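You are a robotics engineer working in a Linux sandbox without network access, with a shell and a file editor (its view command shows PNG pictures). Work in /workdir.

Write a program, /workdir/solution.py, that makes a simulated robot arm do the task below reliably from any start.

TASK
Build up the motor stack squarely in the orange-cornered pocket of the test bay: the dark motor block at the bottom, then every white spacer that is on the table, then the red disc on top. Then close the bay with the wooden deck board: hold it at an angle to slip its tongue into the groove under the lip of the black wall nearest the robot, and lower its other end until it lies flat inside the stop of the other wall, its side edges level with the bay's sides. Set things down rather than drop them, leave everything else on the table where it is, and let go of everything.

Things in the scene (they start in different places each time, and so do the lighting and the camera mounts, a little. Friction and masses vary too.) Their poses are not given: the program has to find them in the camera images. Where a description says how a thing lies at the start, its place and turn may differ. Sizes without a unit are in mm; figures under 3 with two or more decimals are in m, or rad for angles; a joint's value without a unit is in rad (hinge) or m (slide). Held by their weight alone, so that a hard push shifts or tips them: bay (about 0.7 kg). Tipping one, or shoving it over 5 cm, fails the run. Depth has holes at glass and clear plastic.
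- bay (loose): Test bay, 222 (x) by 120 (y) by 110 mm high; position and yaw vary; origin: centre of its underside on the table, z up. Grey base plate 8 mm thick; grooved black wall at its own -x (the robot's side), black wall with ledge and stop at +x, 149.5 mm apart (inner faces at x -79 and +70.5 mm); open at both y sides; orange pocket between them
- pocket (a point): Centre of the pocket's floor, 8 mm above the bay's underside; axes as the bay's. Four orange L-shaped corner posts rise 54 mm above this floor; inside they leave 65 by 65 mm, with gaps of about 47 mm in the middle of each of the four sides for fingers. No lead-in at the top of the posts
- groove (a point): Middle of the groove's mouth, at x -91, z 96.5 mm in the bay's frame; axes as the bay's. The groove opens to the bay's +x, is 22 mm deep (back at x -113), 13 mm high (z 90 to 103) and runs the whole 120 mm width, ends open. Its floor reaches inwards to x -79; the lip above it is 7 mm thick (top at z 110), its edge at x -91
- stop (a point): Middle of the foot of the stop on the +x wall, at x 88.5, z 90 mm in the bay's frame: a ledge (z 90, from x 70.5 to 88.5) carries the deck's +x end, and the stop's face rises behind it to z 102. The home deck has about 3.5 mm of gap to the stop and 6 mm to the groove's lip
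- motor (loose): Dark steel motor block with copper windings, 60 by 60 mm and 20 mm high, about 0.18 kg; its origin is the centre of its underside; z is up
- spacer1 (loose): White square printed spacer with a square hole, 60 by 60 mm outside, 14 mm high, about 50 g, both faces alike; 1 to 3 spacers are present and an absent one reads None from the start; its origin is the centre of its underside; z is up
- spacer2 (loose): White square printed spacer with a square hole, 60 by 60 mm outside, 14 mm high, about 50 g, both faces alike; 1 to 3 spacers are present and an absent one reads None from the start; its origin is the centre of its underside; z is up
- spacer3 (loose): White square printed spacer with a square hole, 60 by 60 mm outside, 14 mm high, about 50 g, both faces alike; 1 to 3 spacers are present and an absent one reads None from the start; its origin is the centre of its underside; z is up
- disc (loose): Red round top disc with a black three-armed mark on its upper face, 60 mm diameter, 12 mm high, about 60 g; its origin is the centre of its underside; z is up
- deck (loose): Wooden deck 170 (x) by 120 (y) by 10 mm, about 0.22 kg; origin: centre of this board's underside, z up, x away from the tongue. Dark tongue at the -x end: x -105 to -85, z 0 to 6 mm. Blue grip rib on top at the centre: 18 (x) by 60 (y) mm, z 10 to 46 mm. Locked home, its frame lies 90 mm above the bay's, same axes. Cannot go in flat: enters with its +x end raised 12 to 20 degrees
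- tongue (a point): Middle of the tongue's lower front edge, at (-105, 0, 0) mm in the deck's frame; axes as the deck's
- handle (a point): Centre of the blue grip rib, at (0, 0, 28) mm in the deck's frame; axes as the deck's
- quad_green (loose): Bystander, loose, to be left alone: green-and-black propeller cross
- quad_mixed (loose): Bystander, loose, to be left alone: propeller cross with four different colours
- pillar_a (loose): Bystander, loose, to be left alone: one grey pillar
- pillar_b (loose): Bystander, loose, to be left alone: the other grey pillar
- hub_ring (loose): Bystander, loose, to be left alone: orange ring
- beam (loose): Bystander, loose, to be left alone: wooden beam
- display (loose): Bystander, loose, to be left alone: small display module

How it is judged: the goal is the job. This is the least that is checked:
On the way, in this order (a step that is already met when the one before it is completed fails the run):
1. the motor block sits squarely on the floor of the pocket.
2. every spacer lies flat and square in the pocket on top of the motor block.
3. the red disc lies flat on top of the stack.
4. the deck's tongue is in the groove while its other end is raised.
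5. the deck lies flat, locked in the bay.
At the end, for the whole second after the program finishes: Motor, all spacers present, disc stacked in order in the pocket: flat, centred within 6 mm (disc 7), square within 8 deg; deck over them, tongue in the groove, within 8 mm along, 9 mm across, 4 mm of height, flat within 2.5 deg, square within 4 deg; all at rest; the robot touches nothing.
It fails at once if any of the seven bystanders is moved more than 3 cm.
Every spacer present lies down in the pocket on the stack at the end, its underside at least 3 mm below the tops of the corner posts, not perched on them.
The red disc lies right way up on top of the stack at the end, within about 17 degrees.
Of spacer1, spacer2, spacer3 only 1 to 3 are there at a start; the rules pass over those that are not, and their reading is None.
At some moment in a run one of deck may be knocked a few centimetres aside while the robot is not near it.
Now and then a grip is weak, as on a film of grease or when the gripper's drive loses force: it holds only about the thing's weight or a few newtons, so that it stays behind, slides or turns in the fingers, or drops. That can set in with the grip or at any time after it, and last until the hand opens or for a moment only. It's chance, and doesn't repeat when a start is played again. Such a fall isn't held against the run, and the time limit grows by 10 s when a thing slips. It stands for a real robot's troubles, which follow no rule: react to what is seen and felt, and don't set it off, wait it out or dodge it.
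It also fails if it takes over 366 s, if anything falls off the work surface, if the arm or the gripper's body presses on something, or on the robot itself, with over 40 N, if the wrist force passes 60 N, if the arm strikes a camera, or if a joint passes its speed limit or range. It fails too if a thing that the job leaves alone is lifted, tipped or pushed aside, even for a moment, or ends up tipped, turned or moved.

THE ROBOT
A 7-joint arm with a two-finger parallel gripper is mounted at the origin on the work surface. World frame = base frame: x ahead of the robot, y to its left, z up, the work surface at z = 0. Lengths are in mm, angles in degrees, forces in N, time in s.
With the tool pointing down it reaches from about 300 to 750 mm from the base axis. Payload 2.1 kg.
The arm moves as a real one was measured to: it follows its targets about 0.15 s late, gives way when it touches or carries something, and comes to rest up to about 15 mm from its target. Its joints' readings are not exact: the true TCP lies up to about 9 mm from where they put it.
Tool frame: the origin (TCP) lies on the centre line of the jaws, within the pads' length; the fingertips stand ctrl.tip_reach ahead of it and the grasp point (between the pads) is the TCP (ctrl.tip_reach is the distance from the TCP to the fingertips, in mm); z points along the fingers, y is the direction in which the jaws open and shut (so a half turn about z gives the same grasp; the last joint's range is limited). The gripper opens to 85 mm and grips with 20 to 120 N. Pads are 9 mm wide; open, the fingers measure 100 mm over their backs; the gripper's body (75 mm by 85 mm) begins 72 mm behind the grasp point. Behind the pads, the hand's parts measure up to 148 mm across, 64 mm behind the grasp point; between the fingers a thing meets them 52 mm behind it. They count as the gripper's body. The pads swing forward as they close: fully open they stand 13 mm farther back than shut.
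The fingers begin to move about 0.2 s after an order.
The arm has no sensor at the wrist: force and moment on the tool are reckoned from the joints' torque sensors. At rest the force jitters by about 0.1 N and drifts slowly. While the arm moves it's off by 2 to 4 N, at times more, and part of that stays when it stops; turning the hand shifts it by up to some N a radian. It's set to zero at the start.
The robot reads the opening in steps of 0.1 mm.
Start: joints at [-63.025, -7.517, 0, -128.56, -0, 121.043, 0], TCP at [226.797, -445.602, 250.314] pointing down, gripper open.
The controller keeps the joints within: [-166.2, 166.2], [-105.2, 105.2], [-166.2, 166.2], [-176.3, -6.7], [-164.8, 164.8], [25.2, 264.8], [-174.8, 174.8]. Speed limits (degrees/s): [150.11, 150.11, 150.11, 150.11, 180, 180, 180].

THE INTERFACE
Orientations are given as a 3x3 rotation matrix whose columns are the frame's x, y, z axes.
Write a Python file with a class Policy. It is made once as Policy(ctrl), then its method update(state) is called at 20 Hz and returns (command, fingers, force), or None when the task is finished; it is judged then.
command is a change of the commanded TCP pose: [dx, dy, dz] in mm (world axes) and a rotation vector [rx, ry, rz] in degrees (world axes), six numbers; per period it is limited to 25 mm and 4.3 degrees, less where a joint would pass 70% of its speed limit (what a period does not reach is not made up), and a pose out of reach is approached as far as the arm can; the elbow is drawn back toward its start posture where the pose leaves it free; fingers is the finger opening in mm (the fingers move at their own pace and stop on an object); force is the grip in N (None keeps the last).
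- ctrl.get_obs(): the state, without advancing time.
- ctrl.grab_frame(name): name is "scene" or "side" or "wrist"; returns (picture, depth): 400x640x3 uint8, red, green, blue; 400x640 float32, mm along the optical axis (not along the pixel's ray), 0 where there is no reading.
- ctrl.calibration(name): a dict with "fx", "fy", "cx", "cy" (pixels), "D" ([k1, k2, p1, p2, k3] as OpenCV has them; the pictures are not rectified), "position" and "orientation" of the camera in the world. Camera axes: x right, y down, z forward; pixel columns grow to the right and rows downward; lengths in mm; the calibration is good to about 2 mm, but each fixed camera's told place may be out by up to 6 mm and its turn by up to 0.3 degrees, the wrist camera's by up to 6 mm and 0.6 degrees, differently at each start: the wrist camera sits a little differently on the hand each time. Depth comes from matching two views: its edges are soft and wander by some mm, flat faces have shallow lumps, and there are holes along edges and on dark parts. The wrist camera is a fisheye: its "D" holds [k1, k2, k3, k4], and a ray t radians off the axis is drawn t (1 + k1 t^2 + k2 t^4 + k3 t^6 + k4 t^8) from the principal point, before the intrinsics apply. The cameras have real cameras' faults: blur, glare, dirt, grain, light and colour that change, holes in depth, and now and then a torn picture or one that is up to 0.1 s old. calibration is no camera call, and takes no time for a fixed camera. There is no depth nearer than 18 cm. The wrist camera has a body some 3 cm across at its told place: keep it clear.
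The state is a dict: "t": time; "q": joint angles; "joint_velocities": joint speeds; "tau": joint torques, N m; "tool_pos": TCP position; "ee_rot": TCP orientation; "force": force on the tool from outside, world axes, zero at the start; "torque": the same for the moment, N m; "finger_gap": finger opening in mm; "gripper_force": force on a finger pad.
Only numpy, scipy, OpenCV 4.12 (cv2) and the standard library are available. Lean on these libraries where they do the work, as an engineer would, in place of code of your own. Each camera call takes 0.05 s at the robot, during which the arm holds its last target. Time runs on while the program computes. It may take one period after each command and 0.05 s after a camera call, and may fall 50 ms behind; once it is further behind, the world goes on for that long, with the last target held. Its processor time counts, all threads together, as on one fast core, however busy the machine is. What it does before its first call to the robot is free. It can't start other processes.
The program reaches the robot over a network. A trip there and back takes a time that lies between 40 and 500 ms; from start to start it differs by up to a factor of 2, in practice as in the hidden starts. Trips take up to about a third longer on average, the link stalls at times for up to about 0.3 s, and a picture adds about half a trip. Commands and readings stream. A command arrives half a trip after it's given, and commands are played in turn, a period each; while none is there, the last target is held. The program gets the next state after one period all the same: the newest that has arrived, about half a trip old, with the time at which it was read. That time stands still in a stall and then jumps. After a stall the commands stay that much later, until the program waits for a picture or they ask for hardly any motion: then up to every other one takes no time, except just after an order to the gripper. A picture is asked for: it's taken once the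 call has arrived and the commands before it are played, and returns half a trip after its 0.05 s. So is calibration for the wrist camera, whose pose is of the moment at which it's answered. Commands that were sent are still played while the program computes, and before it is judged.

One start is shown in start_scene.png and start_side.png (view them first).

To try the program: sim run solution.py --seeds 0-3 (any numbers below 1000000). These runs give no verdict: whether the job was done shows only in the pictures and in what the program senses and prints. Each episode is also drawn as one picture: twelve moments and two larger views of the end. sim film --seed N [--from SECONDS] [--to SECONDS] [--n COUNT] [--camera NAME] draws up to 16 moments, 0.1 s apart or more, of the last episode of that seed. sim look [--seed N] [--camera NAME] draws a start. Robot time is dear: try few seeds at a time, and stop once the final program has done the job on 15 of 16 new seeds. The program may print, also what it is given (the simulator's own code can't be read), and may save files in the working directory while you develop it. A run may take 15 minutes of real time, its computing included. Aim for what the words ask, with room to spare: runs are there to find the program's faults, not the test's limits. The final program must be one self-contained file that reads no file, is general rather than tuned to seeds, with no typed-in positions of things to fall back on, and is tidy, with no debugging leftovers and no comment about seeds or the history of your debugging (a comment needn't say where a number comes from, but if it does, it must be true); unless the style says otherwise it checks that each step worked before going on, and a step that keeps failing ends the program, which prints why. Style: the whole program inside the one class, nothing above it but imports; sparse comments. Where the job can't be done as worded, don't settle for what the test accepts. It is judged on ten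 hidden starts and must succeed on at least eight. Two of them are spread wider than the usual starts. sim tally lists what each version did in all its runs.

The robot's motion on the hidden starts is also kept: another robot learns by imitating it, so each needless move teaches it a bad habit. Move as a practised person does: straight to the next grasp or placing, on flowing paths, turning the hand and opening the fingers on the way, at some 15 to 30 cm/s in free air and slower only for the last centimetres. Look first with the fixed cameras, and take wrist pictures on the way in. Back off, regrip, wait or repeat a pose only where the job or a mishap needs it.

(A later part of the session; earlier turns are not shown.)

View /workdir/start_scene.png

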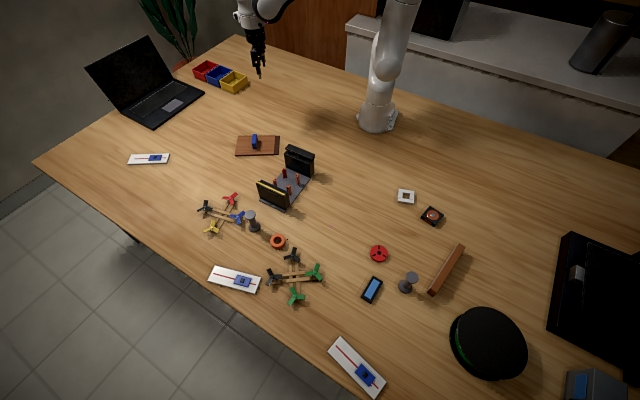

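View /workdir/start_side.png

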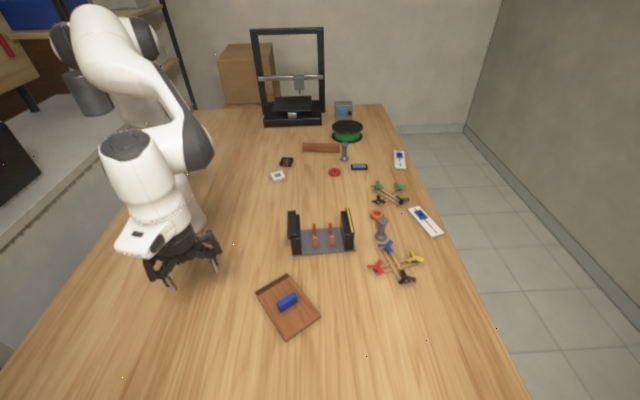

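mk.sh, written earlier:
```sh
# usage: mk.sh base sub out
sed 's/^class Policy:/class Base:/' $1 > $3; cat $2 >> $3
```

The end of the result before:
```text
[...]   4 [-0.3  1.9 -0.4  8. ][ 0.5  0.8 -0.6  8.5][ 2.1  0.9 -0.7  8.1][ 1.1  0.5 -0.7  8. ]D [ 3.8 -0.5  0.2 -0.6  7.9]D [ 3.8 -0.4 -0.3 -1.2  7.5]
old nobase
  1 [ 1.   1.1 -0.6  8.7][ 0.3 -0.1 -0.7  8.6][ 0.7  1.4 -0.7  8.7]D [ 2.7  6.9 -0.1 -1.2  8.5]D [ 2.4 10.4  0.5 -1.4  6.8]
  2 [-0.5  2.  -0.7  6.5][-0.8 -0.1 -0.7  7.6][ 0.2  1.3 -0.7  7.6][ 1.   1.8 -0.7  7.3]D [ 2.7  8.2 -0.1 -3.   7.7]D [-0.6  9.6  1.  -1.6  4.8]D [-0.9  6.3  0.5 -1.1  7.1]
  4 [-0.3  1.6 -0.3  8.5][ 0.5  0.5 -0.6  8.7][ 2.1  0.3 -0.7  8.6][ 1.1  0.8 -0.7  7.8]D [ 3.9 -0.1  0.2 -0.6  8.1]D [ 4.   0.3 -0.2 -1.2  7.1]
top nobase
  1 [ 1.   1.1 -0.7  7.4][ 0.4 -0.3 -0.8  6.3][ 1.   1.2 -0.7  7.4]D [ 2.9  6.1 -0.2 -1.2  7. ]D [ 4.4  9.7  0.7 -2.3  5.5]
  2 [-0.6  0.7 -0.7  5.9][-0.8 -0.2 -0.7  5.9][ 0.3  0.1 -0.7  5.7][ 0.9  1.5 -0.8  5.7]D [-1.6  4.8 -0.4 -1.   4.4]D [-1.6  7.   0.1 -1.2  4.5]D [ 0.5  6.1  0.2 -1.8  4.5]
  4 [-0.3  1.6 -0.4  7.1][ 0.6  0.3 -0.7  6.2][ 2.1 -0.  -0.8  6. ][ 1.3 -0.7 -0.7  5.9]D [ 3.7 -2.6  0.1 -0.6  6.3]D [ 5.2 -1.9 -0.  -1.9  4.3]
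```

```bash
cd /workdir; python3 - <<'E'
from ed import edit
s=open('solution.py').read()
i=s.index("\n        def bay(*look)");j=s.index('        return {\n            "motor": [box')
s=s[:i]+'''        walls = [box(x0, x1, -60, 60, *rest) for x0, x1, *rest in (
            (-119, -79, 8, 90, black, False), (-113, -79, 90, 90.1, (0.05, 0.06, 0.1)), (-119, -113, 90, 103, black),
            (-119, -91, 103, 110, (0.25, 0.3, 0.42)), (70.5, 98.5, 8, 90, black), (88.5, 98.5, 90, 102, black),
            (88.5, 98.5, 102, 102.1, (1.1, 1.25, 0.7)))]
'''+s[j:]
i=s.index('            "bay": bay(');j=s.index('            "finger"')
s=s[:i]+'            "bay": [box(-119, 103, -60, 60, 0, 8, (0.4, 0.5, 0.8), False), *posts, *walls],\n'+s[j:]
s=s.replace('"bay from above"','"bay"')
open('solution.py','w').write(s)
edit('solution.py',"np.r_[spread, 1.0]","np.r_[spread, 0.2]","offsets[best] + J[:, :6] @ x[:6],","offsets[best] + 0.6 * bleed + J[:, :6] @ x[:6],","# Bright areas bleed into dark ones; the seventh unknown is by how many pixels.","# Blur and glare shift an edge between bright and dark; the seventh unknown is that shift.")
E
sed -i '/^f=lambda v,T,a/,$d' t7.py; python3 t7.py | tail -4 | cut -c1-100; python3 - <<'E'
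import numpy as np
E=np.load('data/E.npy')+np.tile([0,.6,0],2)
rows=[str(tuple(r)) for r in E.round(1).tolist()]
s=open('solution.py').read();i=s.index("GRIPPER_EDGES = [\n")+18;j=s.index("    ]\n",i)
open('solution.py','w').write(s[:i]+"".join("        "+", ".join(rows[i:i+2])+",\n" for i in range(0,14,2))+s[j:])
s=open('t8.py').read();i=s.index("(('old'");j=s.index(":\n",i);open('t8.py','w').write(s[:i]+"[('new','bay',[])]"+s[j:])
s=open('wrap.txt').read();i=s.index("            print('%5.1f %-6s");
s=s[:i]+'''            f=lambda a:' '.join('%.1f'%x for x in a);d=s.six(inv(g)@T);b=s.six(inv(s.bay)@T)
            if k=='bay':print('| B %.2f (%s)'%(q,f(d[[0,1,3]])),end=' ')
            elif s.carried:print('H %.2f (%s)%s'%(q,f(d[:2] if k!='deck' else d),' WEAK' if s.state['gripper_force']<40 else ''),end=' ')
            elif np.hypot(*b[:2])<100:print('S %.2f (%s)'%(q,f(b[:4] if abs(b[4:]).max()<.5 else b)),end=' ')
            else:print('T %.2f'%q,end=' ')
        return q,T
    def pick(s,k,T):
        print('\\n%.0f %s'%(s.state['t'],k),end=' ');yield from super().pick(k,T)
    def support(s,*a):
        r=super().support(*a);print('sup %.2f;'%r,end=' ');return r
    def lower(s,*a,**k):
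        r=yield from super().lower(*a,**k);print('low %.1f'%r,end=' ');return r
'''
open('wrap.txt','w').write(s)
E
python3 t8.py 1 2 4; cat > go.sh <<'E'
sh mk.sh solution.py wrap.txt dev.py; python3 run.py dev.py $1 r | sed 's/  */ /g; s/peaks (.*limit)://' | grep -v -e 'printed:' -e drawn -e '^ *$'
E
sh go.sh 4-7
```

```text
 [ 1.6 -1.5 -0.2 -0.  -0.  -0.1  9.5 -0. ]
 [-1.8  4.9 -2.7  0.   0.2 -0.   9.  -0.1]]
[2.3 2.3 2.4 0.2 0.1 0.1 0.3 0. ]
[[-13.0, 71.0, -82.6, -13.4, 72.6, -68.8], [-13.4, 70.4, -62.2, -12.8, 65.5, -60.7], [-7.5, 64.2, -5
new
  1 [ 1.3  1.3 -0.   8.7][ 0.5 -0.2 -0.   8.2][ 1.1  1.7 -0.   8.4]D [ 2.7  6.2  0.2 -0.3  8.1]D [ 4.4  5.7  0.7 -0.2  6.1]
  2 [-0.1  1.8 -0.1  6.6][-0.2 -0.3 -0.1  6.9][ 0.1  0.8 -0.1  6.6][ 1.5  1.2 -0.1  6.5]D [-2.3  5.6  0.  -0.   5.9]D [-2.7  7.7  0.7  0.   4.9]D [-0.7  6.   0.6 -0.3  6.9]
  4 [0.  2.  0.1 7.9][ 0.7  0.7 -0.   8. ][ 1.8  0.3 -0.1  8.2][ 1.5  1.  -0.1  7.3]D [ 3.9 -0.   0.5 -0.   7.7]D [ 4.3 -0.4  0.1 -0.3  6.9]
seed 4: ran (58.76 s, 1.37 s of it while the program computed)
  {'wrist_N': 13.69, 'joint_speed': 0.57}
 0 motor T 0.87 | B 0.87 (5.9 -2.3 -0.5) H 0.90 (-0.1 -1.4) low -0.7 S 0.62 (-0.5 0.8 8.0 -0.3) 
 14 spacer T 1.00 | B 0.84 (-0.1 0.1 0.0) H 0.67 (-2.6 -2.0) low 31.9 The spacer caught 32 mm above its seat; lining up again.
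 | B 0.82 (-0.4 -0.0 -0.0) H 0.75 (-0.1 -0.4) low 2.4 S 0.73 (0.1 0.6 28.0 0.1) 
 25 spacer T 1.00 | B 0.81 (0.3 -0.1 0.0) H 0.59 (-1.9 -1.7) low 0.2 S 0.81 (0.6 0.5 42.0 -0.5) 
 35 disc T 0.79 | B 0.77 (0.1 -0.5 -0.1) H 0.97 (-0.7 -1.4) low 0.1 S 0.64 (-1.0 0.1 56.0 0.0) 
 44 deck T 0.80 | B 0.64 (1.7 2.4 0.2) H 0.55 (0.9 1.2 -0.1 -0.2 0.1 0.5) low -0.4 | B 0.67 (1.4 0.6 -0.1) S 0.90 (-3.0 -5.1 90.5 -0.1) The stack is built and the bay is closed.
seed 5: ran (73.01 s, 1.56 s of it while the program computed)
  {'wrist_N': 12.73, 'joint_speed': 0.56}
 0 motor T 0.77 | B 0.74 (1.9 -1.4 -1.3) H 0.82 (-1.3 -0.8) low -0.5 S 0.69 (0.3 0.6 8.0 3.0) 
 13 spacer T 1.00 | B 0.64 (-0.1 0.2 0.2) H 0.93 (-1.4 -1.4) low -0.2 S 0.70 (0.2 0.3 28.0 -1.1) 
 22 spacer T 1.00 | B 0.75 (-0.2 0.1 -0.0) H 0.79 (-0.5 -1.2) low 0.4 S 0.78 (-1.6 0.5 42.0 -0.3) 
 33 spacer T 1.00 | B 0.70 (0.2 0.1 0.1) H 0.81 (-0.8 -1.1) low -0.0 S 0.89 (-0.8 0.3 56.0 0.1) 
 44 disc T 0.81 50 s: the disc slipped out of the fingers.
 S 0.12 (2.5 3.2 70.0 -0.0) sup 0.00; T 0.80 sup 1.00; T 0.76 sup 1.00; 
 51 disc T 0.86 | B 0.62 (-0.1 -0.8 -0.3) H 0.95 (-0.3 -1.3) low 0.1 S 0.76 (-0.5 0.0 70.0 0.0) 
 60 deck T 0.88 | B 0.59 (-0.8 1.3 0.7) H 0.85 (-1.9 1.8 -0.5 -0.1 0.2 -0.2) low -0.3 | B 0.69 (1.2 -2.1 -0.9) S 0.79 (-3.3 3.5 90.3 0.8) The stack is built and the bay is closed.
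seed 6: ran (48.51 s, 1.18 s of it while the program computed)
  {'wrist_N': 10.35, 'joint_speed': 0.52}
 0 motor T 0.91 | B 0.69 (-1.6 -5.8 -0.4) H 0.74 (-0.9 -0.9) low -1.0 S 0.80 (-0.8 -0.4 8.0 -0.8) 
 15 spacer T 0.98 | B 0.72 (-0.2 1.0 0.0) H 0.75 (-0.8 -1.6) low -0.2 S 0.88 (0.4 0.5 28.0 -1.0) 
 26 disc T 0.85 | B 0.66 (0.0 -1.2 0.1) H 0.76 (-3.2 -1.4) low 0.2 S 0.56 (-1.3 -0.3 42.0 0.0) 
 35 deck T 0.87 | B 0.76 (-1.0 3.3 -0.8) H 0.76 (-2.5 0.6 -0.8 -0.3 -0.0 0.9) low -0.7 | B 0.67 (0.7 -1.3 -0.3) S 0.84 (-2.5 2.3 89.7 -0.1) The stack is built and the bay is closed.
seed 7: ran (97.25 s, 3.02 s of it while the program computed)
  {'wrist_N': 12.36, 'joint_speed': 0.57}
 0 motor T 0.81 | B 0.68 (6.0 -3.8 -0.5) H 0.62 (0.2 -0.2) low -0.7 S 0.25 (-0.5 0.9 8.0 0.5) 15 s: the motor does not look seated.
 | B 0.56 (0.3 -0.8 -0.4) S 0.65 (-0.7 -0.8 8.0 8.3) sup 1.00; S 0.64 (0.4 0.2 -0.2 5.9) sup 0.00; S 0.64 (-0.7 -0.9 8.2 7.4) sup 1.00; T 0.22 sup 1.00; 
 17 motor S 0.49 (0.3 -0.5 8.0 -21.3) | B 0.70 (0.3 -2.7 3.4) H 0.59 (-0.5 -0.8) low 0.1 S 0.25 (-1.2 1.4 8.0 -0.3) 27 s: the motor does not look seated.
 | B 0.57 (0.3 -0.1 0.2) S 0.54 (-1.6 -1.0 8.0 70.5) sup 1.00; S 0.51 (-0.4 -0.4 -0.4 66.5) sup 0.00; S 0.68 (-1.6 -1.2 7.9 22.1) sup 1.00; T 0.19 sup 1.00; T 0.18 sup 0.99; 
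 29 motor S 0.55 (-0.2 -0.9 7.9 -14.3) 34 s: the fingers did not close on the motor.
 | B 0.60 (0.3 -0.3 -0.1) S 0.66 (-0.7 -1.8 8.0 18.2) sup 1.00; S 0.56 (0.3 -1.0 -0.6 3.7) sup 0.00; S 0.65 (-0.9 -2.0 7.5 20.1 0.6 -0.1) sup 1.00; T 0.22 sup 1.00; 
 37 motor S 0.45 (0.6 -1.9 8.0 20.6) 39 s: the motor is not where it was seen.
 | B 0.65 (0.3 -0.1 -0.1) S 0.63 (-1.0 -1.9 8.0 24.4) sup 1.00; S 0.65 (0.5 -1.1 -0.9 27.2) sup 0.00; S 0.65 (-1.1 -2.0 7.3 21.9 0.7 -0.2) sup 1.00; T 0.26 sup 1.00; T 0.20 
 41 motor S 0.68 (0.3 -1.6 8.0 15.9) | B 0.67 (-0.6 -1.8 -1.1) H 0.61 (-1.4 -0.6) low 0.0 S 0.24 (-0.6 1.4 8.0 0.3) 49 s: the motor does not look seated.
 | B 0.71 (0.3 -1.2 -0.1) S 0.67 (-0.6 0.3 8.0 2.5) sup 1.00; S 0.60 (0.5 1.5 -1.0 4.6) sup 0.00; S 0.64 (-0.7 0.3 7.1 90.6 0.7 0.9) sup 1.00; T 0.20 sup 1.00; T 0.32 
 51 spacer T 0.97 | B 0.69 (-0.0 2.1 0.2) H 0.90 (0.5 -1.3) low -1.0 S 0.85 (-0.7 0.2 28.0 0.3) 
 61 spacer T 1.00 | B 0.68 (-0.1 -1.1 0.0) H 0.92 (-1.2 -1.3) low -1.1 S 0.98 (-1.5 0.5 42.0 0.8) 
 70 disc T 0.89 | B 0.66 (-0.1 -0.7 -0.0) H 0.87 (-1.0 -1.4) low -0.8 S 0.65 (-1.1 0.3 56.0 0.0) 
 79 deck T 0.81 83 s: the deck slipped out of the fingers.
 S 0.22 (8.0 -4.0 90.0 58.0) sup 0.00; T 0.77 sup 0.99; T 0.82 sup 0.99; T 0.72 sup 0.99; T 0.39 sup 0.00; 
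 85 deck T 0.85 | B 0.89 (-0.9 2.8 -0.3) H 0.78 (-1.4 0.4 -1.0 -0.0 0.1 0.0) low -1.2 | B 0.71 (0.7 0.5 -0.3) S 0.86 (-3.1 2.0 89.9 0.6) The stack is built and the bay is closed.
4 run
```

```bash
cd /workdir; cat > t9.py <<'E'
from dbg import *
from solution import *
P=Policy(None);o=[]
for s,kind,sel in ((4,'spacer',(1,4)),(6,'disc',(1,2)),(6,'motor',(1,)),(6,'spacer',(1,)),(7,'motor',(1,2,3)),(5,'spacer',(1,)),(4,'deck',(1,2))):
    F=[f for f in loadr(s)[1] if f[1]==kind]
    for i in sel:
        v,k,T,oth,q,t,g=F[i];im=overlay(P,v,[(k,T)],oth,400);cv2.putText(im,f'{s} {t:.0f} {q:.2f}',(5,15),0,.5,(255,255,0));o.append(im)
sheet(o,'pics/a.png')
E
python3 t9.py
```

View /workdir/pics/a.png

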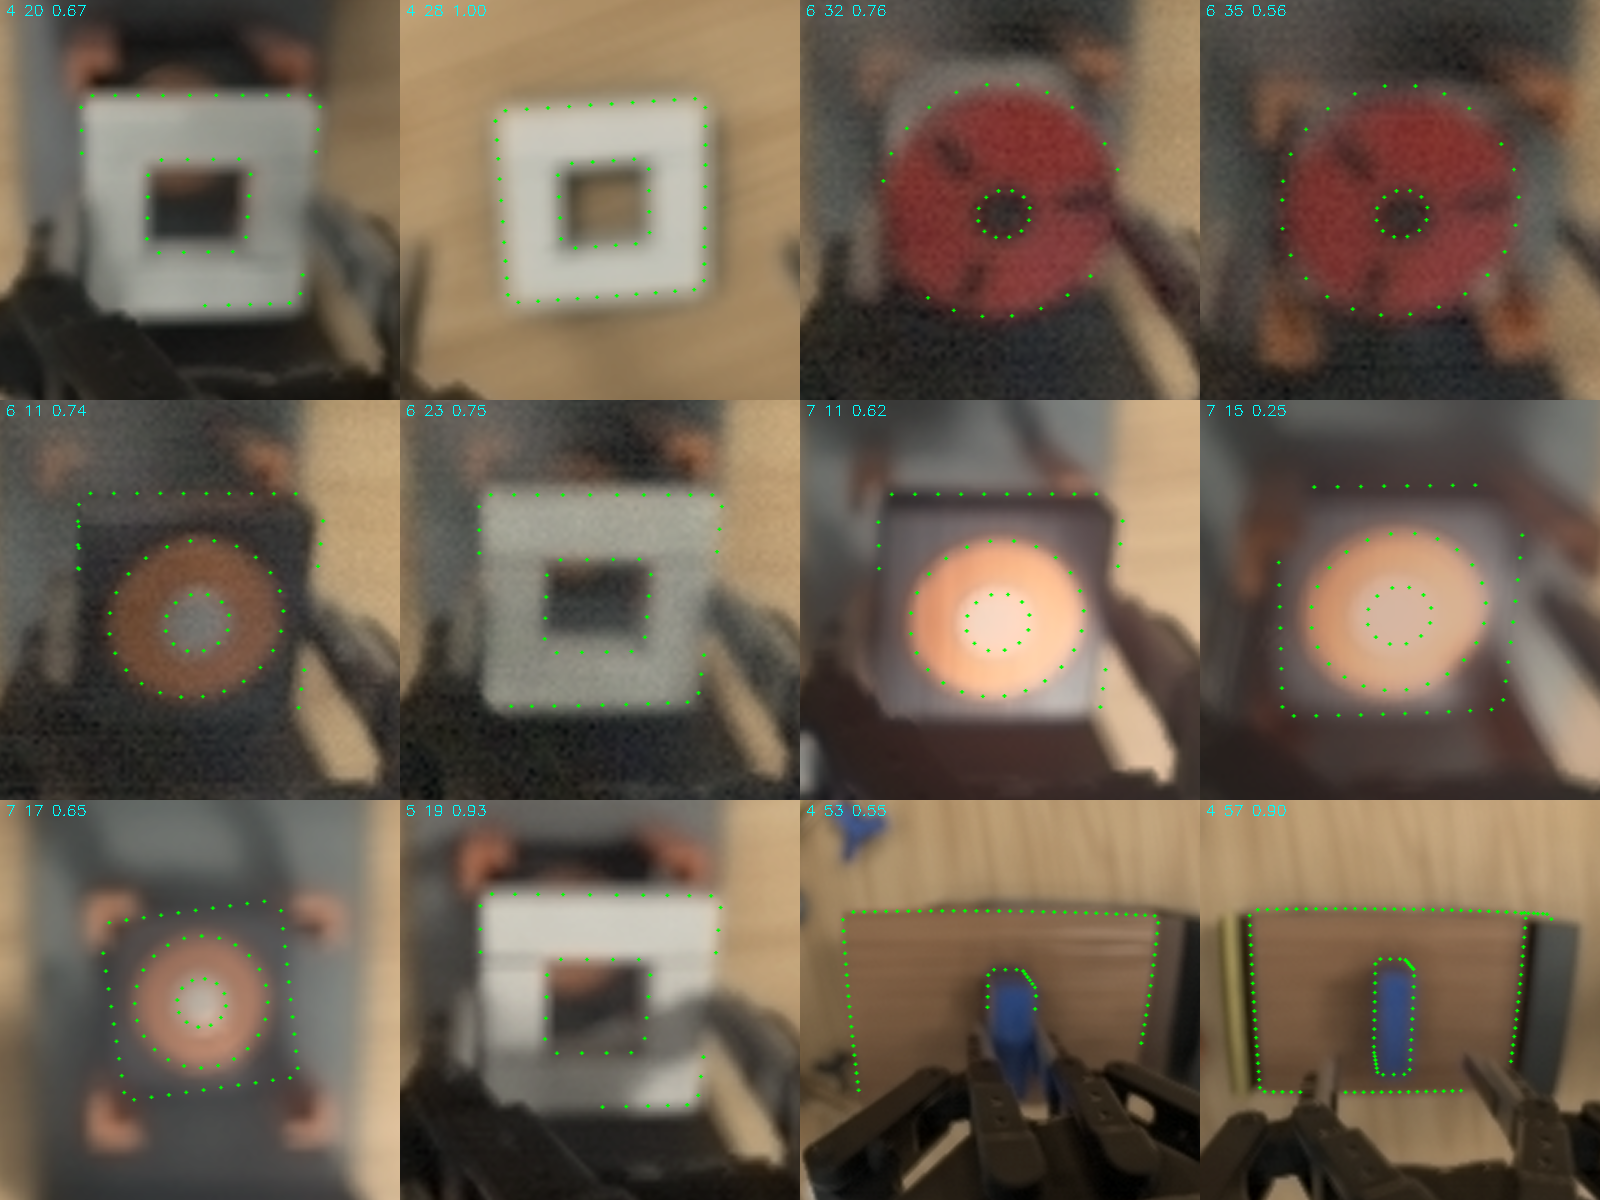

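```bash
cd /workdir; python3 - <<'E'
from ed import edit
import numpy as np
E=np.load('data/E.npy')+np.tile([0,1.3,0],2)
rows=[str(tuple(r)) for r in E.round(1).tolist()]
s=open('solution.py').read();i=s.index("GRIPPER_EDGES = [\n")+18;j=s.index("    ]\n",i)
s=s[:i]+"".join("        "+", ".join(rows[i:i+2])+",\n" for i in range(0,14,2))+s[j:]
i=s.index("        black, unknown =");j=s.index('            "disc": [drum')
s=s[:i]+'''        def motor(steel, copper, hub):
            return [box(-30, 30, -30, 30, 0, 6, (0.9, 0.9, 0.9), False), box(-30, 30, -30, 30, 6, 20, steel),
                    drum(22.5, 20, 20.2, copper), drum(8.5, 20.2, 20.4, hub)]

        black, unknown = (0.17, 0.2, 0.3), (np.nan,) * 3
        posts = [box(sx * a, sx * 36.5, sy * b, sy * 36.5, 8, 62, (1.0, 0.55, 0.4))
                 for sx in (-1, 1) for sy in (-1, 1) for a, b in ((32.5, 23.5), (23.5, 32.5))]
        walls = [box(x0, x1, -60, 60, *rest) for x0, x1, *rest in (
            (-119.5, -79, 8, 90, black, False), (-113, -79, 90, 90.1, (0.05, 0.06, 0.1)),
            (-119.5, -113, 90, 103, black, False), (-119.5, -91, 103, 110, (0.25, 0.3, 0.42)),
            (70.5, 98.5, 8, 90, black, False), (70.5, 88.5, 90, 90.1, black),
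            (88.5, 98.5, 90, 102, black, False), (88.5, 98.5, 102, 102.1, (1.1, 1.25, 0.7)))]
        return {
            "motor": motor((0.27, 0.3, 0.42), (1.0, 0.7, 0.6), (0.95, 1.2, 1.6)),
            "motor in glare": motor((0.5, 0.55, 0.8), (1.45, 1.2, 1.25), (1.45, 1.7, 2.3)),
            "spacer": frame(0, 13.9, unknown, False) + frame(13.9, 14, (1.15, 1.45, 2.0)),
'''+s[j:]
open('solution.py','w').write(s)
edit('solution.py',"            low, top = self.apply(T, solid.low), self.apply(T, solid.top)","            low, top, colour = self.apply(T, solid.low), self.apply(T, solid.top), np.nan_to_num(solid.colour, nan=1)",
"0.6 * solid.colour","0.6 * colour","yield top, solid.colour","yield top, colour",
"        scores = []\n        for yaw in yaws:","        looks = list(product((kind, \"motor in glare\") if kind == \"motor\" else (kind,), yaws))\n        scores = []\n        for look, yaw in looks:","self.faces(kind, self.pose(*centre","self.faces(look, self.pose(*centre","yaws[which[v, u]]","looks[which[v, u]][1]","import islice","import islice, product",
"        return marks[keep, :3], marks","        if kind == \"motor\":  # its shiny steel stands out surely only against the table\n            keep &= (owner != 1) | (hits[3] < 1)\n        return marks[keep, :3], marks",
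"np.r_[spread, 0.2]","np.r_[spread, 0.5 if kind in (\"motor\", \"spacer\") else 0.2]",
'''        period = self.SYMMETRY[kind]
        skew = abs((turn[2] + period / 2) % period - period / 2)
        limits = (6.5, 6.5, 3, 2, 3) if kind == "deck" else (5, 5, 4, 6, 7)
''','''        limits = (6.5, 7, 3, 2, 3) if kind == "deck" else (5, 5, 4, 6, np.inf)  # the posts keep a part square
''',"skew]) <","turn[2]]) <")
E
cat > t9.py <<'E'
from dbg import *
from solution import *
np.set_printoptions(precision=1,suppress=True,linewidth=220)
P=Policy(None);o=[];inv=np.linalg.inv
for s in (1,2,4,5,6,7):
    print('\n',s,end=' ')
    for v,k,T,oth,q,t,g in loadr(s)[1][:32]:
        if k in('motor','spacer'):
            q2,T2=P.fit(v,k,g,(4,4,.3,3,.1,.1),oth);print(k[0],'%d>%d'%(q*100,q2*100),P.difference(T2,T)[[0,1]],end=' ')
        if k=='bay' and 'deck' in dict(oth):
            q2,T2=P.fit(v,k,g,(10,10,.3,5,.1,.1),oth,(10,5,3,2,1.5));print('B','%d>%d'%(q*100,q2*100),P.difference(T2,T)[[0,1,5]],end=' ');o.append(overlay(P,v,[(k,T2)],oth,440))
sheet(o[2:],'pics/a.png')
E
python3 t9.py;  sed -i '/V=P.fixed_views/,$d' t1.py; python3 t1.py
```

View /workdir/pics/a.png

```text

 1 m 81>79 [ 0.1 -0. ] m 89>90 [0.1 0. ] m 59>77 [-0.1  0.2] s 98>97 [-0.3 -0.3] s 60>63 [ 0.7 -0.5] s 74>80 [2.9 0.1] B 75>86 [ 0.6 -2.4  0. ] B 68>63 [ 1.4 -4.1  0.1] 
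 2 m 70>73 [0.1 0.2] m 96>85 [ 0.2 -0.2] m 62>94 [-0.   0.2] s 100>100 [-0.1  0.1] s 100>95 [ 0.2 -0.1] s 86>91 [ 0.6 -0.1] s 100>100 [0.1 0.1] s 88>93 [0.1 0. ] s 96>93 [ 1.  -0.1] B 75>53 [-4.6 -3.5 -0.2] B 41>47 [-2.5 -3.4 -0.8] B 66>62 [ 0.1 -1.2 -0.2] 
 4 m 87>89 [-0.1 -0.1] m 90>97 [-0.1 -0. ] m 62>83 [0.  0.1] s 100>100 [0.5 0. ] s 66>100 [ 2.6 -0.2] s 74>100 [2.  0.1] s 73>91 [ 1.9 -0.2] s 100>100 [ 0.7 -0.2] s 58>100 [ 2.6 -0.3] s 81>100 [ 0.8 -0.1] B 64>62 [ 0.4 -0.6 -0.3] B 67>64 [-0.3 -0.5 -0.1] 
 5 m 77>75 [0.1 0.1] m 82>88 [0. 0.] m 68>85 [-0.   0.1] s 100>100 [0.1 0.2] s 92>95 [ 0.9 -0.2] s 70>77 [-0.   0.1] s 100>100 [ 0.4 -0.4] s 78>93 [ 0.4 -0. ] s 77>75 [ 0.6 -0.1] s 100>100 [-0.1  0.1] s 81>93 [ 0.4 -0.1] s 88>94 [ 1.2 -0.1] B 59>61 [ 0.4 -0.4 -0.2] B 68>63 [-0.3  0.1  0.1] 
 6 m 90>89 [-0.1 -0.1] m 74>85 [ 0.  -0.2] m 80>88 [ 0.1 -0. ] s 98>100 [0.4 0.2] s 74>91 [ 1.  -0.4] s 87>91 [0.3 0.1] B 75>79 [0.4 1.9 0.9] B 67>65 [0.3 1.  0.4] 
 7 m 81>81 [-0.1  0. ] m 62>83 [ 0.5 -0. ] m 24>52 [ 0.6 -0.4] m 64>97 [0.1 0.2] m 64>97 [-0.  -0.2] m 63>100 [0.1 0.2] m 21>22 [1.5 2.4] m 48>72 [0.1 0. ] m 58>71 [ 0.1 -0. ] m 24>64 [ 0.9 -0.9] m 54>97 [ 0. -0.] m 50>97 [ 0.1 -0. ] m 67>97 [0.1 0.1] m 18>23 [5.7 7.4] m 18>23 [5.3 6.8] m 55>85 [0. 0.] m 65>97 [-0.1 -0. ] m 56>94 [-0. -0.] m 64>97 [0.  0.1] m 21>18 [-0.  0.] m 44>75 [0.1 0.2] m 63>97 [0.  0.1] m 64>97 [-0.1  0.1] m 64>97 [-0.  0.] m 26>26 [0.1 0.2] m 19>21 [ 0.4 -0.3] 0 1.38 5413 ba(544,44,-10) mo(432,327,0) sp(320,322,50) sp(380,457,70) di(602,307,0) de(544,-384,-100)
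1 1.33 6503 ba(502,-105,10) mo(627,160,9) sp(437,407,40) di(442,192,0) de(420,-436,-59)
2 1.32 5017 ba(546,22,-8) mo(355,292,9) sp(600,237,50) sp(445,312,19) di(582,360,0) de(524,-376,-120)
3 1.3 6096 ba(538,-129,2) mo(575,312,0) sp(420,332,70) di(450,455,0) de(476,-424,-19)
4 1.35 5421 ba(544,4,-9) mo(500,307,19) sp(532,417,70) sp(440,195,9) di(617,322,0) de(432,-472,-90)
5 1.42 6172 ba(553,-87,-4) mo(460,165,40) sp(320,325,40) sp(520,410,19) sp(642,225,19) di(395,467,0) de(444,-288,0)
6 1.51 7265 ba(527,-35,-2) mo(635,310,80) sp(475,395,19) di(430,140,0) de(544,-384,89)
7 1.5 5716 ba(602,-63,-6) mo(482,305,19) sp(412,165,40) sp(657,245,9) di(535,142,0) de(560,-268,50)
8 1.53 6807 ba(555,-73,6) mo(302,305,59) sp(630,160,50) sp(492,227,70) sp(572,317,29) di(372,387,0) de(496,-440,89)
9 1.48 5388 ba(603,-80,6) mo(545,135,80) sp(602,347,9) sp(682,110,70) sp(317,305,0) di(412,242,0) de(544,-324,-140)
10 1.47 5380 ba(556,-8,-7) mo(617,170,0) sp(475,320,80) sp(412,450,50) sp(540,475,70) di(307,325,0) de(444,-388,-90)
11 1.49 6116 ba(599,63,-10) mo(367,282,50) sp(635,320,40) sp(470,355,70) sp(505,210,80) di(685,192,0) de(552,-236,130)
12 1.35 5905 ba(547,-102,-7) mo(542,407,70) sp(337,332,70) sp(590,297,9) sp(467,322,9) di(500,157,0) de(460,-400,-80)
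13 1.47 6269 ba(611,-44,-5) mo(432,145,9) sp(360,265,70) sp(652,142,40) sp(397,465,70) di(565,332,0) de(512,-272,-160)
14 1.49 6149 ba(533,-56,8) mo(615,125,59) sp(495,117,40) sp(460,260,0) sp(305,332,50) di(597,297,0) de(376,-392,120)
15 1.37 5777 ba(511,27,-10) mo(560,167,19) sp(560,437,9) sp(472,367,50) sp(460,230,40) di(395,315,0) de(456,-256,-109)
```

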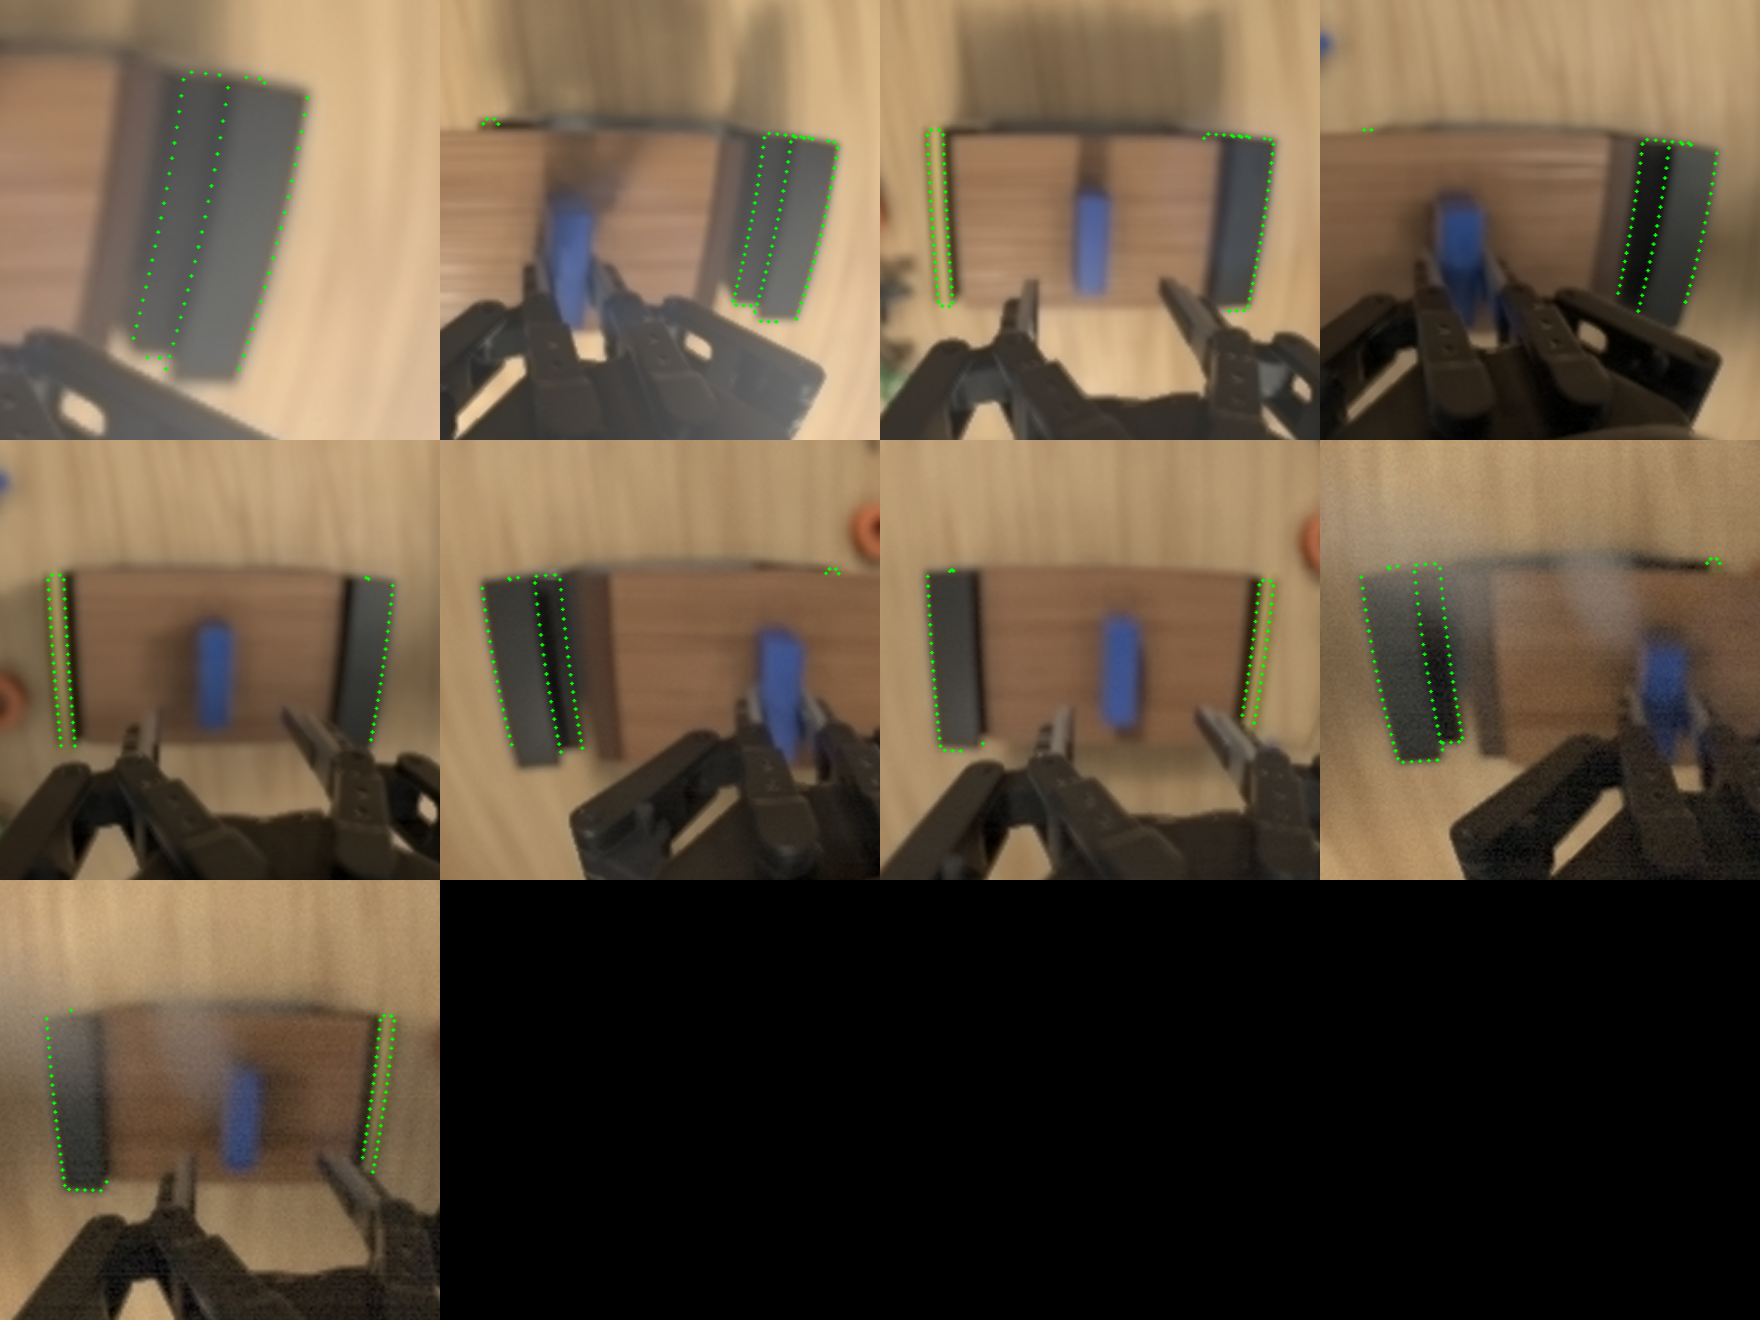

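```bash
cd /workdir; python3 - <<'E'
from ed import edit
edit('solution.py','''        seen, bay = self.fit(view, "bay", self.bay, (10, 10, 0.3, 5, 0.1, 0.1),
                             [*view.gripper, *self.stacked(), *others], (10, 5, 3, 2, 1.5))''','''        covered = "deck" in dict(others)
        spread = (2, 0.8, 0.2, 0.2, 0.1, 0.1) if covered else (10, 10, 0.3, 5, 0.1, 0.1)
        searches = (5, 3, 2, 1.5) if covered else (10, 5, 3, 2, 1.5)
        seen, bay = self.fit(view, "bay", self.bay, spread, [*view.gripper, *self.stacked(), *others], searches)''')
E
sh go.sh 8-11
cat > fault.txt <<'E'
    plan=None;until=0
    def fault(s,r):
        if s.plan is None:s.plan=dict(PLANS[min(PLANS,key=lambda y:abs(y-s.bay[1,3]))])
        k=s.carried
        if k in s.plan and np.linalg.norm(s.goal[:2]-s.bay[:2,3])<s.plan[k]:
            print('[DROP %s]'%s.plan.pop(k),end=' ');s.until=len(s.log)+7;s.w=s.WIDTH[k]+5
        return (r[0],s.w,r[2]) if len(s.log)<s.until else r
E
cat > gof.sh <<'E'
sh mk.sh solution.py wrap.txt drop.py; cat fault.txt >> drop.py; echo "PLANS=$2" >> drop.py; python3 run.py drop.py $1 r | sed 's/  */ /g; s/peaks (.*limit)://' | grep -v -e 'printed:' -e '^ *$'
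E
sh gof.sh 0,1,3 "{44:dict(motor=40,spacer=20,disc=75,deck=55),-105:dict(motor=75,spacer=45,disc=15,deck=110),-129:dict(motor=12,spacer=70,disc=40,deck=170)}"
```

```text
seed 8: ran (68.69 s, 1.48 s of it while the program computed)
  {'wrist_N': 13.97, 'joint_speed': 0.53}
 0 motor T 0.93 | B 0.94 (2.2 -0.4 -0.6) H 0.95 (0.4 -2.2) low -0.3 S 0.83 (0.3 0.5 8.0 0.0) 
 15 spacer T 1.00 | B 0.87 (-0.0 0.3 0.1) H 1.00 (-0.2 -2.1) low 3.5 S 0.77 (0.5 0.5 28.0 -0.2) 
 25 spacer T 0.97 | B 0.83 (-0.0 -0.4 -0.2) H 1.00 (-0.1 -2.2) low 0.2 S 0.93 (-0.1 1.2 42.0 -0.1) 
 34 spacer T 1.00 | B 0.86 (-0.0 -0.4 0.2) H 1.00 (-0.4 -2.2) low 0.1 S 0.95 (-0.3 0.9 56.0 -0.0) 
 44 disc T 0.69 | B 0.85 (0.2 0.9 -0.0) H 0.91 (0.3 -1.6) WEAK low -3.2 S 0.69 (-0.9 0.1 70.0 0.0) 
 55 deck T 0.94 | B 0.69 (-2.0 0.3 -0.0) H 0.69 (-2.8 -0.4 -0.5 0.1 0.1 -0.5) low -0.3 | B 0.63 (0.7 0.3 -0.0) S 0.88 (-2.6 1.3 90.1 -0.3) The stack is built and the bay is closed.
seed 9: ran (68.82 s, 1.68 s of it while the program computed)
  {'wrist_N': 11.48, 'joint_speed': 0.34}
 0 motor T 0.86 | B 0.74 (6.0 -6.0 -0.9) H 0.95 (0.9 -1.3) low -0.6 S 0.86 (-0.9 0.3 8.0 -0.0) 
 13 spacer T 1.00 | B 0.70 (-0.1 0.1 -0.1) H 1.00 (-0.4 -1.8) low 0.3 S 0.73 (-1.0 0.2 28.0 -0.9) 
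 23 spacer T 0.94 | B 0.71 (-0.2 -0.7 -0.1) H 1.00 (0.3 -1.8) low 0.1 S 0.65 (0.1 0.8 42.0 0.1) 
 33 spacer T 1.00 | B 0.72 (0.1 1.0 0.0) H 1.00 (0.1 -1.7) low 0.5 S 0.94 (0.1 0.3 56.0 0.1) 
 45 disc T 0.85 | B 0.70 (-0.2 -0.6 -0.1) H 0.94 (0.3 -1.9) low 0.5 S 0.78 (0.3 0.1 70.0 0.0) 
 54 deck T 0.80 | B 0.47 (2.6 0.2 -0.0) H 0.63 (1.0 -2.2 -0.6 -0.2 0.0 0.1) low -0.5 | B 0.63 (0.9 0.0 -0.0) S 0.82 (-2.4 -2.0 90.3 -0.2) The stack is built and the bay is closed.
seed 10: ran (69.73 s, 1.59 s of it while the program computed)
  {'wrist_N': 10.77, 'joint_speed': 0.33}
 0 motor T 0.78 | B 0.90 (4.7 -8.9 -0.7) H 0.79 (-0.7 -2.6) low 2.6 S 0.84 (1.1 0.8 8.0 0.0) 
 13 spacer T 1.00 | B 0.89 (0.1 0.2 -0.0) H 0.96 (0.5 -2.5) low 0.2 S 0.83 (-0.4 0.4 28.0 -0.3) 
 23 spacer T 1.00 | B 0.90 (-0.1 -0.1 -0.1) H 0.94 (-0.6 -2.4) low 0.3 S 0.92 (-0.5 0.4 42.0 -0.4) 
 35 spacer T 1.00 | B 0.90 (0.6 -0.4 0.1) H 0.88 (-0.4 -2.4) low 0.2 S 0.97 (-0.5 0.6 56.0 0.1) 
 46 disc T 1.00 | B 0.88 (-0.7 0.6 -0.1) H 0.83 (-0.3 -2.1) low 0.6 S 0.69 (0.2 0.5 70.0 0.0) 
 56 deck T 0.58 | B 0.41 (5.1 0.2 -0.0) H 0.73 (1.1 4.0 -0.1 0.8 -0.1 -0.3) low -1.1 | B 0.34 (-0.3 -0.0 -0.0) S 0.83 (-1.7 -1.7 90.2 -0.5) The stack is built and the bay is closed.
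seed 11: ran (61.63 s, 1.29 s of it while the program computed)
  {'wrist_N': 9.63, 'joint_speed': 0.52}
 0 motor T 0.97 | B 0.79 (4.3 1.6 -0.7) H 0.95 (-0.8 -1.8) low -0.4 S 0.92 (-0.2 0.3 8.0 0.0) 
 13 spacer T 1.00 | B 0.83 (-0.2 0.5 -0.1) H 1.00 (-0.7 -2.1) low 0.1 S 0.85 (0.8 0.1 28.0 -0.6) 
 24 spacer T 1.00 | B 0.80 (0.2 -0.2 -0.0) H 1.00 (-1.3 -2.0) low 0.0 S 0.97 (-0.8 0.4 42.0 0.1) 
 32 spacer T 1.00 | B 0.68 (-0.3 0.4 0.1) H 1.00 (0.1 -1.9) low 0.2 S 0.97 (-0.6 0.5 56.0 0.1) 
 41 disc T 0.92 | B 0.78 (0.2 0.1 0.1) H 0.90 (-1.0 -1.3) low 0.4 S 0.68 (-0.5 -0.3 70.0 0.0) 
 49 deck T 0.71 | B 0.57 (1.4 0.3 -0.0) H 0.57 (1.3 1.9 0.1 0.1 0.1 0.6) low -0.1 | B 0.62 (1.2 -0.0 0.0) S 0.79 (-2.8 -2.5 90.4 0.4) The stack is built and the bay is closed.
4 run
seed 0: ran (20.5 s, 2.41 s of it while the program computed)
  {'wrist_N': 3.71, 'joint_speed': 0.29}
 0 motor T 0.93 [DROP 40] | B 0.77 (8.0 0.1 -0.9) H 0.29 (-4.8 -1.6) WEAK 11 s: the motor has turned in the fingers.
 | B 0.69 (0.3 -1.3 -0.5) S 0.22 (1.1 -3.4 8.0 9.0) sup 0.01; S 0.00 (-77.4 -6.7 0.1 93.2) sup 0.00; S 0.43 (15.8 -16.5 48.5 38.4 -0.7 -1.7) sup 0.38; S 0.43 (8.6 -23.9 106.5 72.9 2.8 -89.2) | B 0.68 (0.1 0.5 0.0) S 0.28 (9.2 -4.0 8.0 9.0) sup 0.01; S 0.38 (47.2 -21.1 -0.0 84.2) sup 0.06; S 0.22 (32.0 -18.5 48.3 73.6 -0.6 -0.6) sup 0.00; | B 0.70 (-0.1 -0.6 -0.2) S 0.31 (9.8 -3.5 8.0 9.0) sup 0.01; S 0.25 (57.4 -31.4 -0.1 85.8) sup 0.14; S 0.44 (16.5 -16.5 48.7 48.6 -1.1 -2.4) sup 0.40; Giving up: the motor cannot be found lying where it can be picked up
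seed 1: ran (22.02 s, 1.93 s of it while the program computed)
  {'wrist_N': 3.41, 'joint_speed': 0.27}
 0 motor T 0.77 [DROP 75] 10 s: the motor slipped out of the fingers.
 | B 0.60 (-2.3 -5.6 -0.8) S 0.11 (1.2 -8.0 8.0 9.0) sup 1.00; S 0.33 (52.6 -20.8 -0.1 -9.6) sup 0.14; S 0.31 (48.5 -21.3 8.3 -9.6) sup 0.14; S 0.31 (0.7 -2.4 8.0 44.1) sup 0.92; T 0.19 sup 0.00; S 0.00 (-3.0 3.0 8.0 18.0) sup 0.00; T 0.15 sup 0.00; Giving up: the motor cannot be found lying where it can be picked up
seed 3: ran (55.37 s, 2.09 s of it while the program computed)
  {'wrist_N': 27.72, 'joint_speed': 0.47}
 0 motor T 0.81 [DROP 12] | B 0.70 (-0.8 -6.0 -1.0) H 0.28 (-3.2 -6.4) WEAK 12 s: the motor has turned in the fingers.
 | B 0.69 (0.2 -1.8 -0.1) S 0.94 (-10.9 -0.2 8.0 9.0) sup 1.00; S 0.97 (-10.0 0.4 -0.1 43.9) sup 0.00; S 0.97 (-11.1 -0.1 8.1 43.9 0.2 0.6) sup 1.00; 
 14 motor S 1.00 (-10.1 -0.6 8.0 -2.9) 18 s: the fingers did not close on the motor.
 | B 0.68 (-0.2 -2.0 -0.1) S 0.94 (-4.6 -7.7 8.0 45.0) sup 1.00; S 0.94 (-3.6 -7.2 -0.2 43.9) sup 0.00; S 0.94 (-4.5 -7.8 8.0 44.0) sup 1.00; 
 20 motor S 1.00 (-2.0 -7.5 8.0 9.1) 25 s: the fingers did not close on the motor.
 | B 0.72 (6.5 -16.1 -1.4) S 1.00 (-1.5 -11.4 8.0 18.0) sup 1.00; S 1.00 (-0.5 -11.2 -0.4 45.3) sup 0.00; S 0.94 (-1.6 -11.5 8.0 45.4) sup 1.00; 
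 27 motor S 0.94 (-0.6 -12.7 8.0 48.1) 31 s: the motor slipped out of the fingers.
 | B 0.66 (4.4 1.7 3.5) S 0.97 (-0.1 -12.7 8.0 63.0) sup 1.00; S 0.94 (1.5 -12.0 -0.5 41.8) sup 0.00; S 0.94 (-0.3 -12.9 7.7 41.9 0.5 0.4) sup 1.00; 
 34 motor S 1.00 (-0.6 -12.7 8.0 51.0) | B 0.66 (-3.4 -1.9 0.0) H 0.80 (-1.2 -1.5) low 52.8 The motor caught 53 mm above its seat; lining up again.
 | B 0.65 (-0.1 0.1 0.5) H 0.80 (-0.8 -0.2) low 53.1 The motor caught 53 mm above its seat; lining up again.
 | B 0.66 (0.1 0.2 -0.2) H 0.73 (-0.5 -0.2) low 53.3 The motor caught 53 mm above its seat; lining up again.
 | B 0.68 (-0.2 -0.4 -0.0) H 0.73 (-0.3 -0.1) low 54.4 The motor caught 54 mm above its seat; lining up again.
 47 s: the motor does not go into the pocket.
 low 8.8 S 0.06 (3.9 -3.8 8.0 44.7) sup 0.00; T 0.69 sup 1.00; T 0.67 sup 1.00; Giving up: the motor is not in place after 5 tries
seed 0 drawn, picture: /workdir/pics/film_40_0.png
seed 1 drawn, picture: /workdir/pics/film_40_1.png
seed 3 drawn, picture: /workdir/pics/film_40_3.png
3 run
```

```bash
cd /workdir; python3 - <<'E'
import numpy as np
E=np.load('data/E.npy')+np.tile([0,-.7,0],2)
rows=[str(tuple(r)) for r in E.round(1).tolist()]
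s=open('solution.py').read();i=s.index("GRIPPER_EDGES = [\n")+18;j=s.index("    ]\n",i)
open('solution.py','w').write(s[:i]+"".join("        "+", ".join(rows[i:i+2])+",\n" for i in range(0,14,2))+s[j:])
E
cat > t9.py <<'E'
from dbg import *
from solution import *
import sys
P=Policy(None);o=[]
for s,kind,sel in eval(sys.argv[1]):
    F=[f for f in loadr(s)[1] if f[1]==kind]
    for i in sel:
        v,k,T,oth,q,t,g=F[i];im=overlay(P,v,[(k,T)],oth,440);cv2.putText(im,f'{s} {t:.0f} {q:.2f}',(5,15),0,.5,(255,255,0));o.append(im)
sheet(o,'pics/a.png')
E
python3 t9.py "((0,'bay',(1,)),(1,'bay',(0,)),(3,'bay',(1,5)),(10,'deck',(0,1)),(10,'bay',(-2,-1)))"
```

View /workdir/pics/a.png

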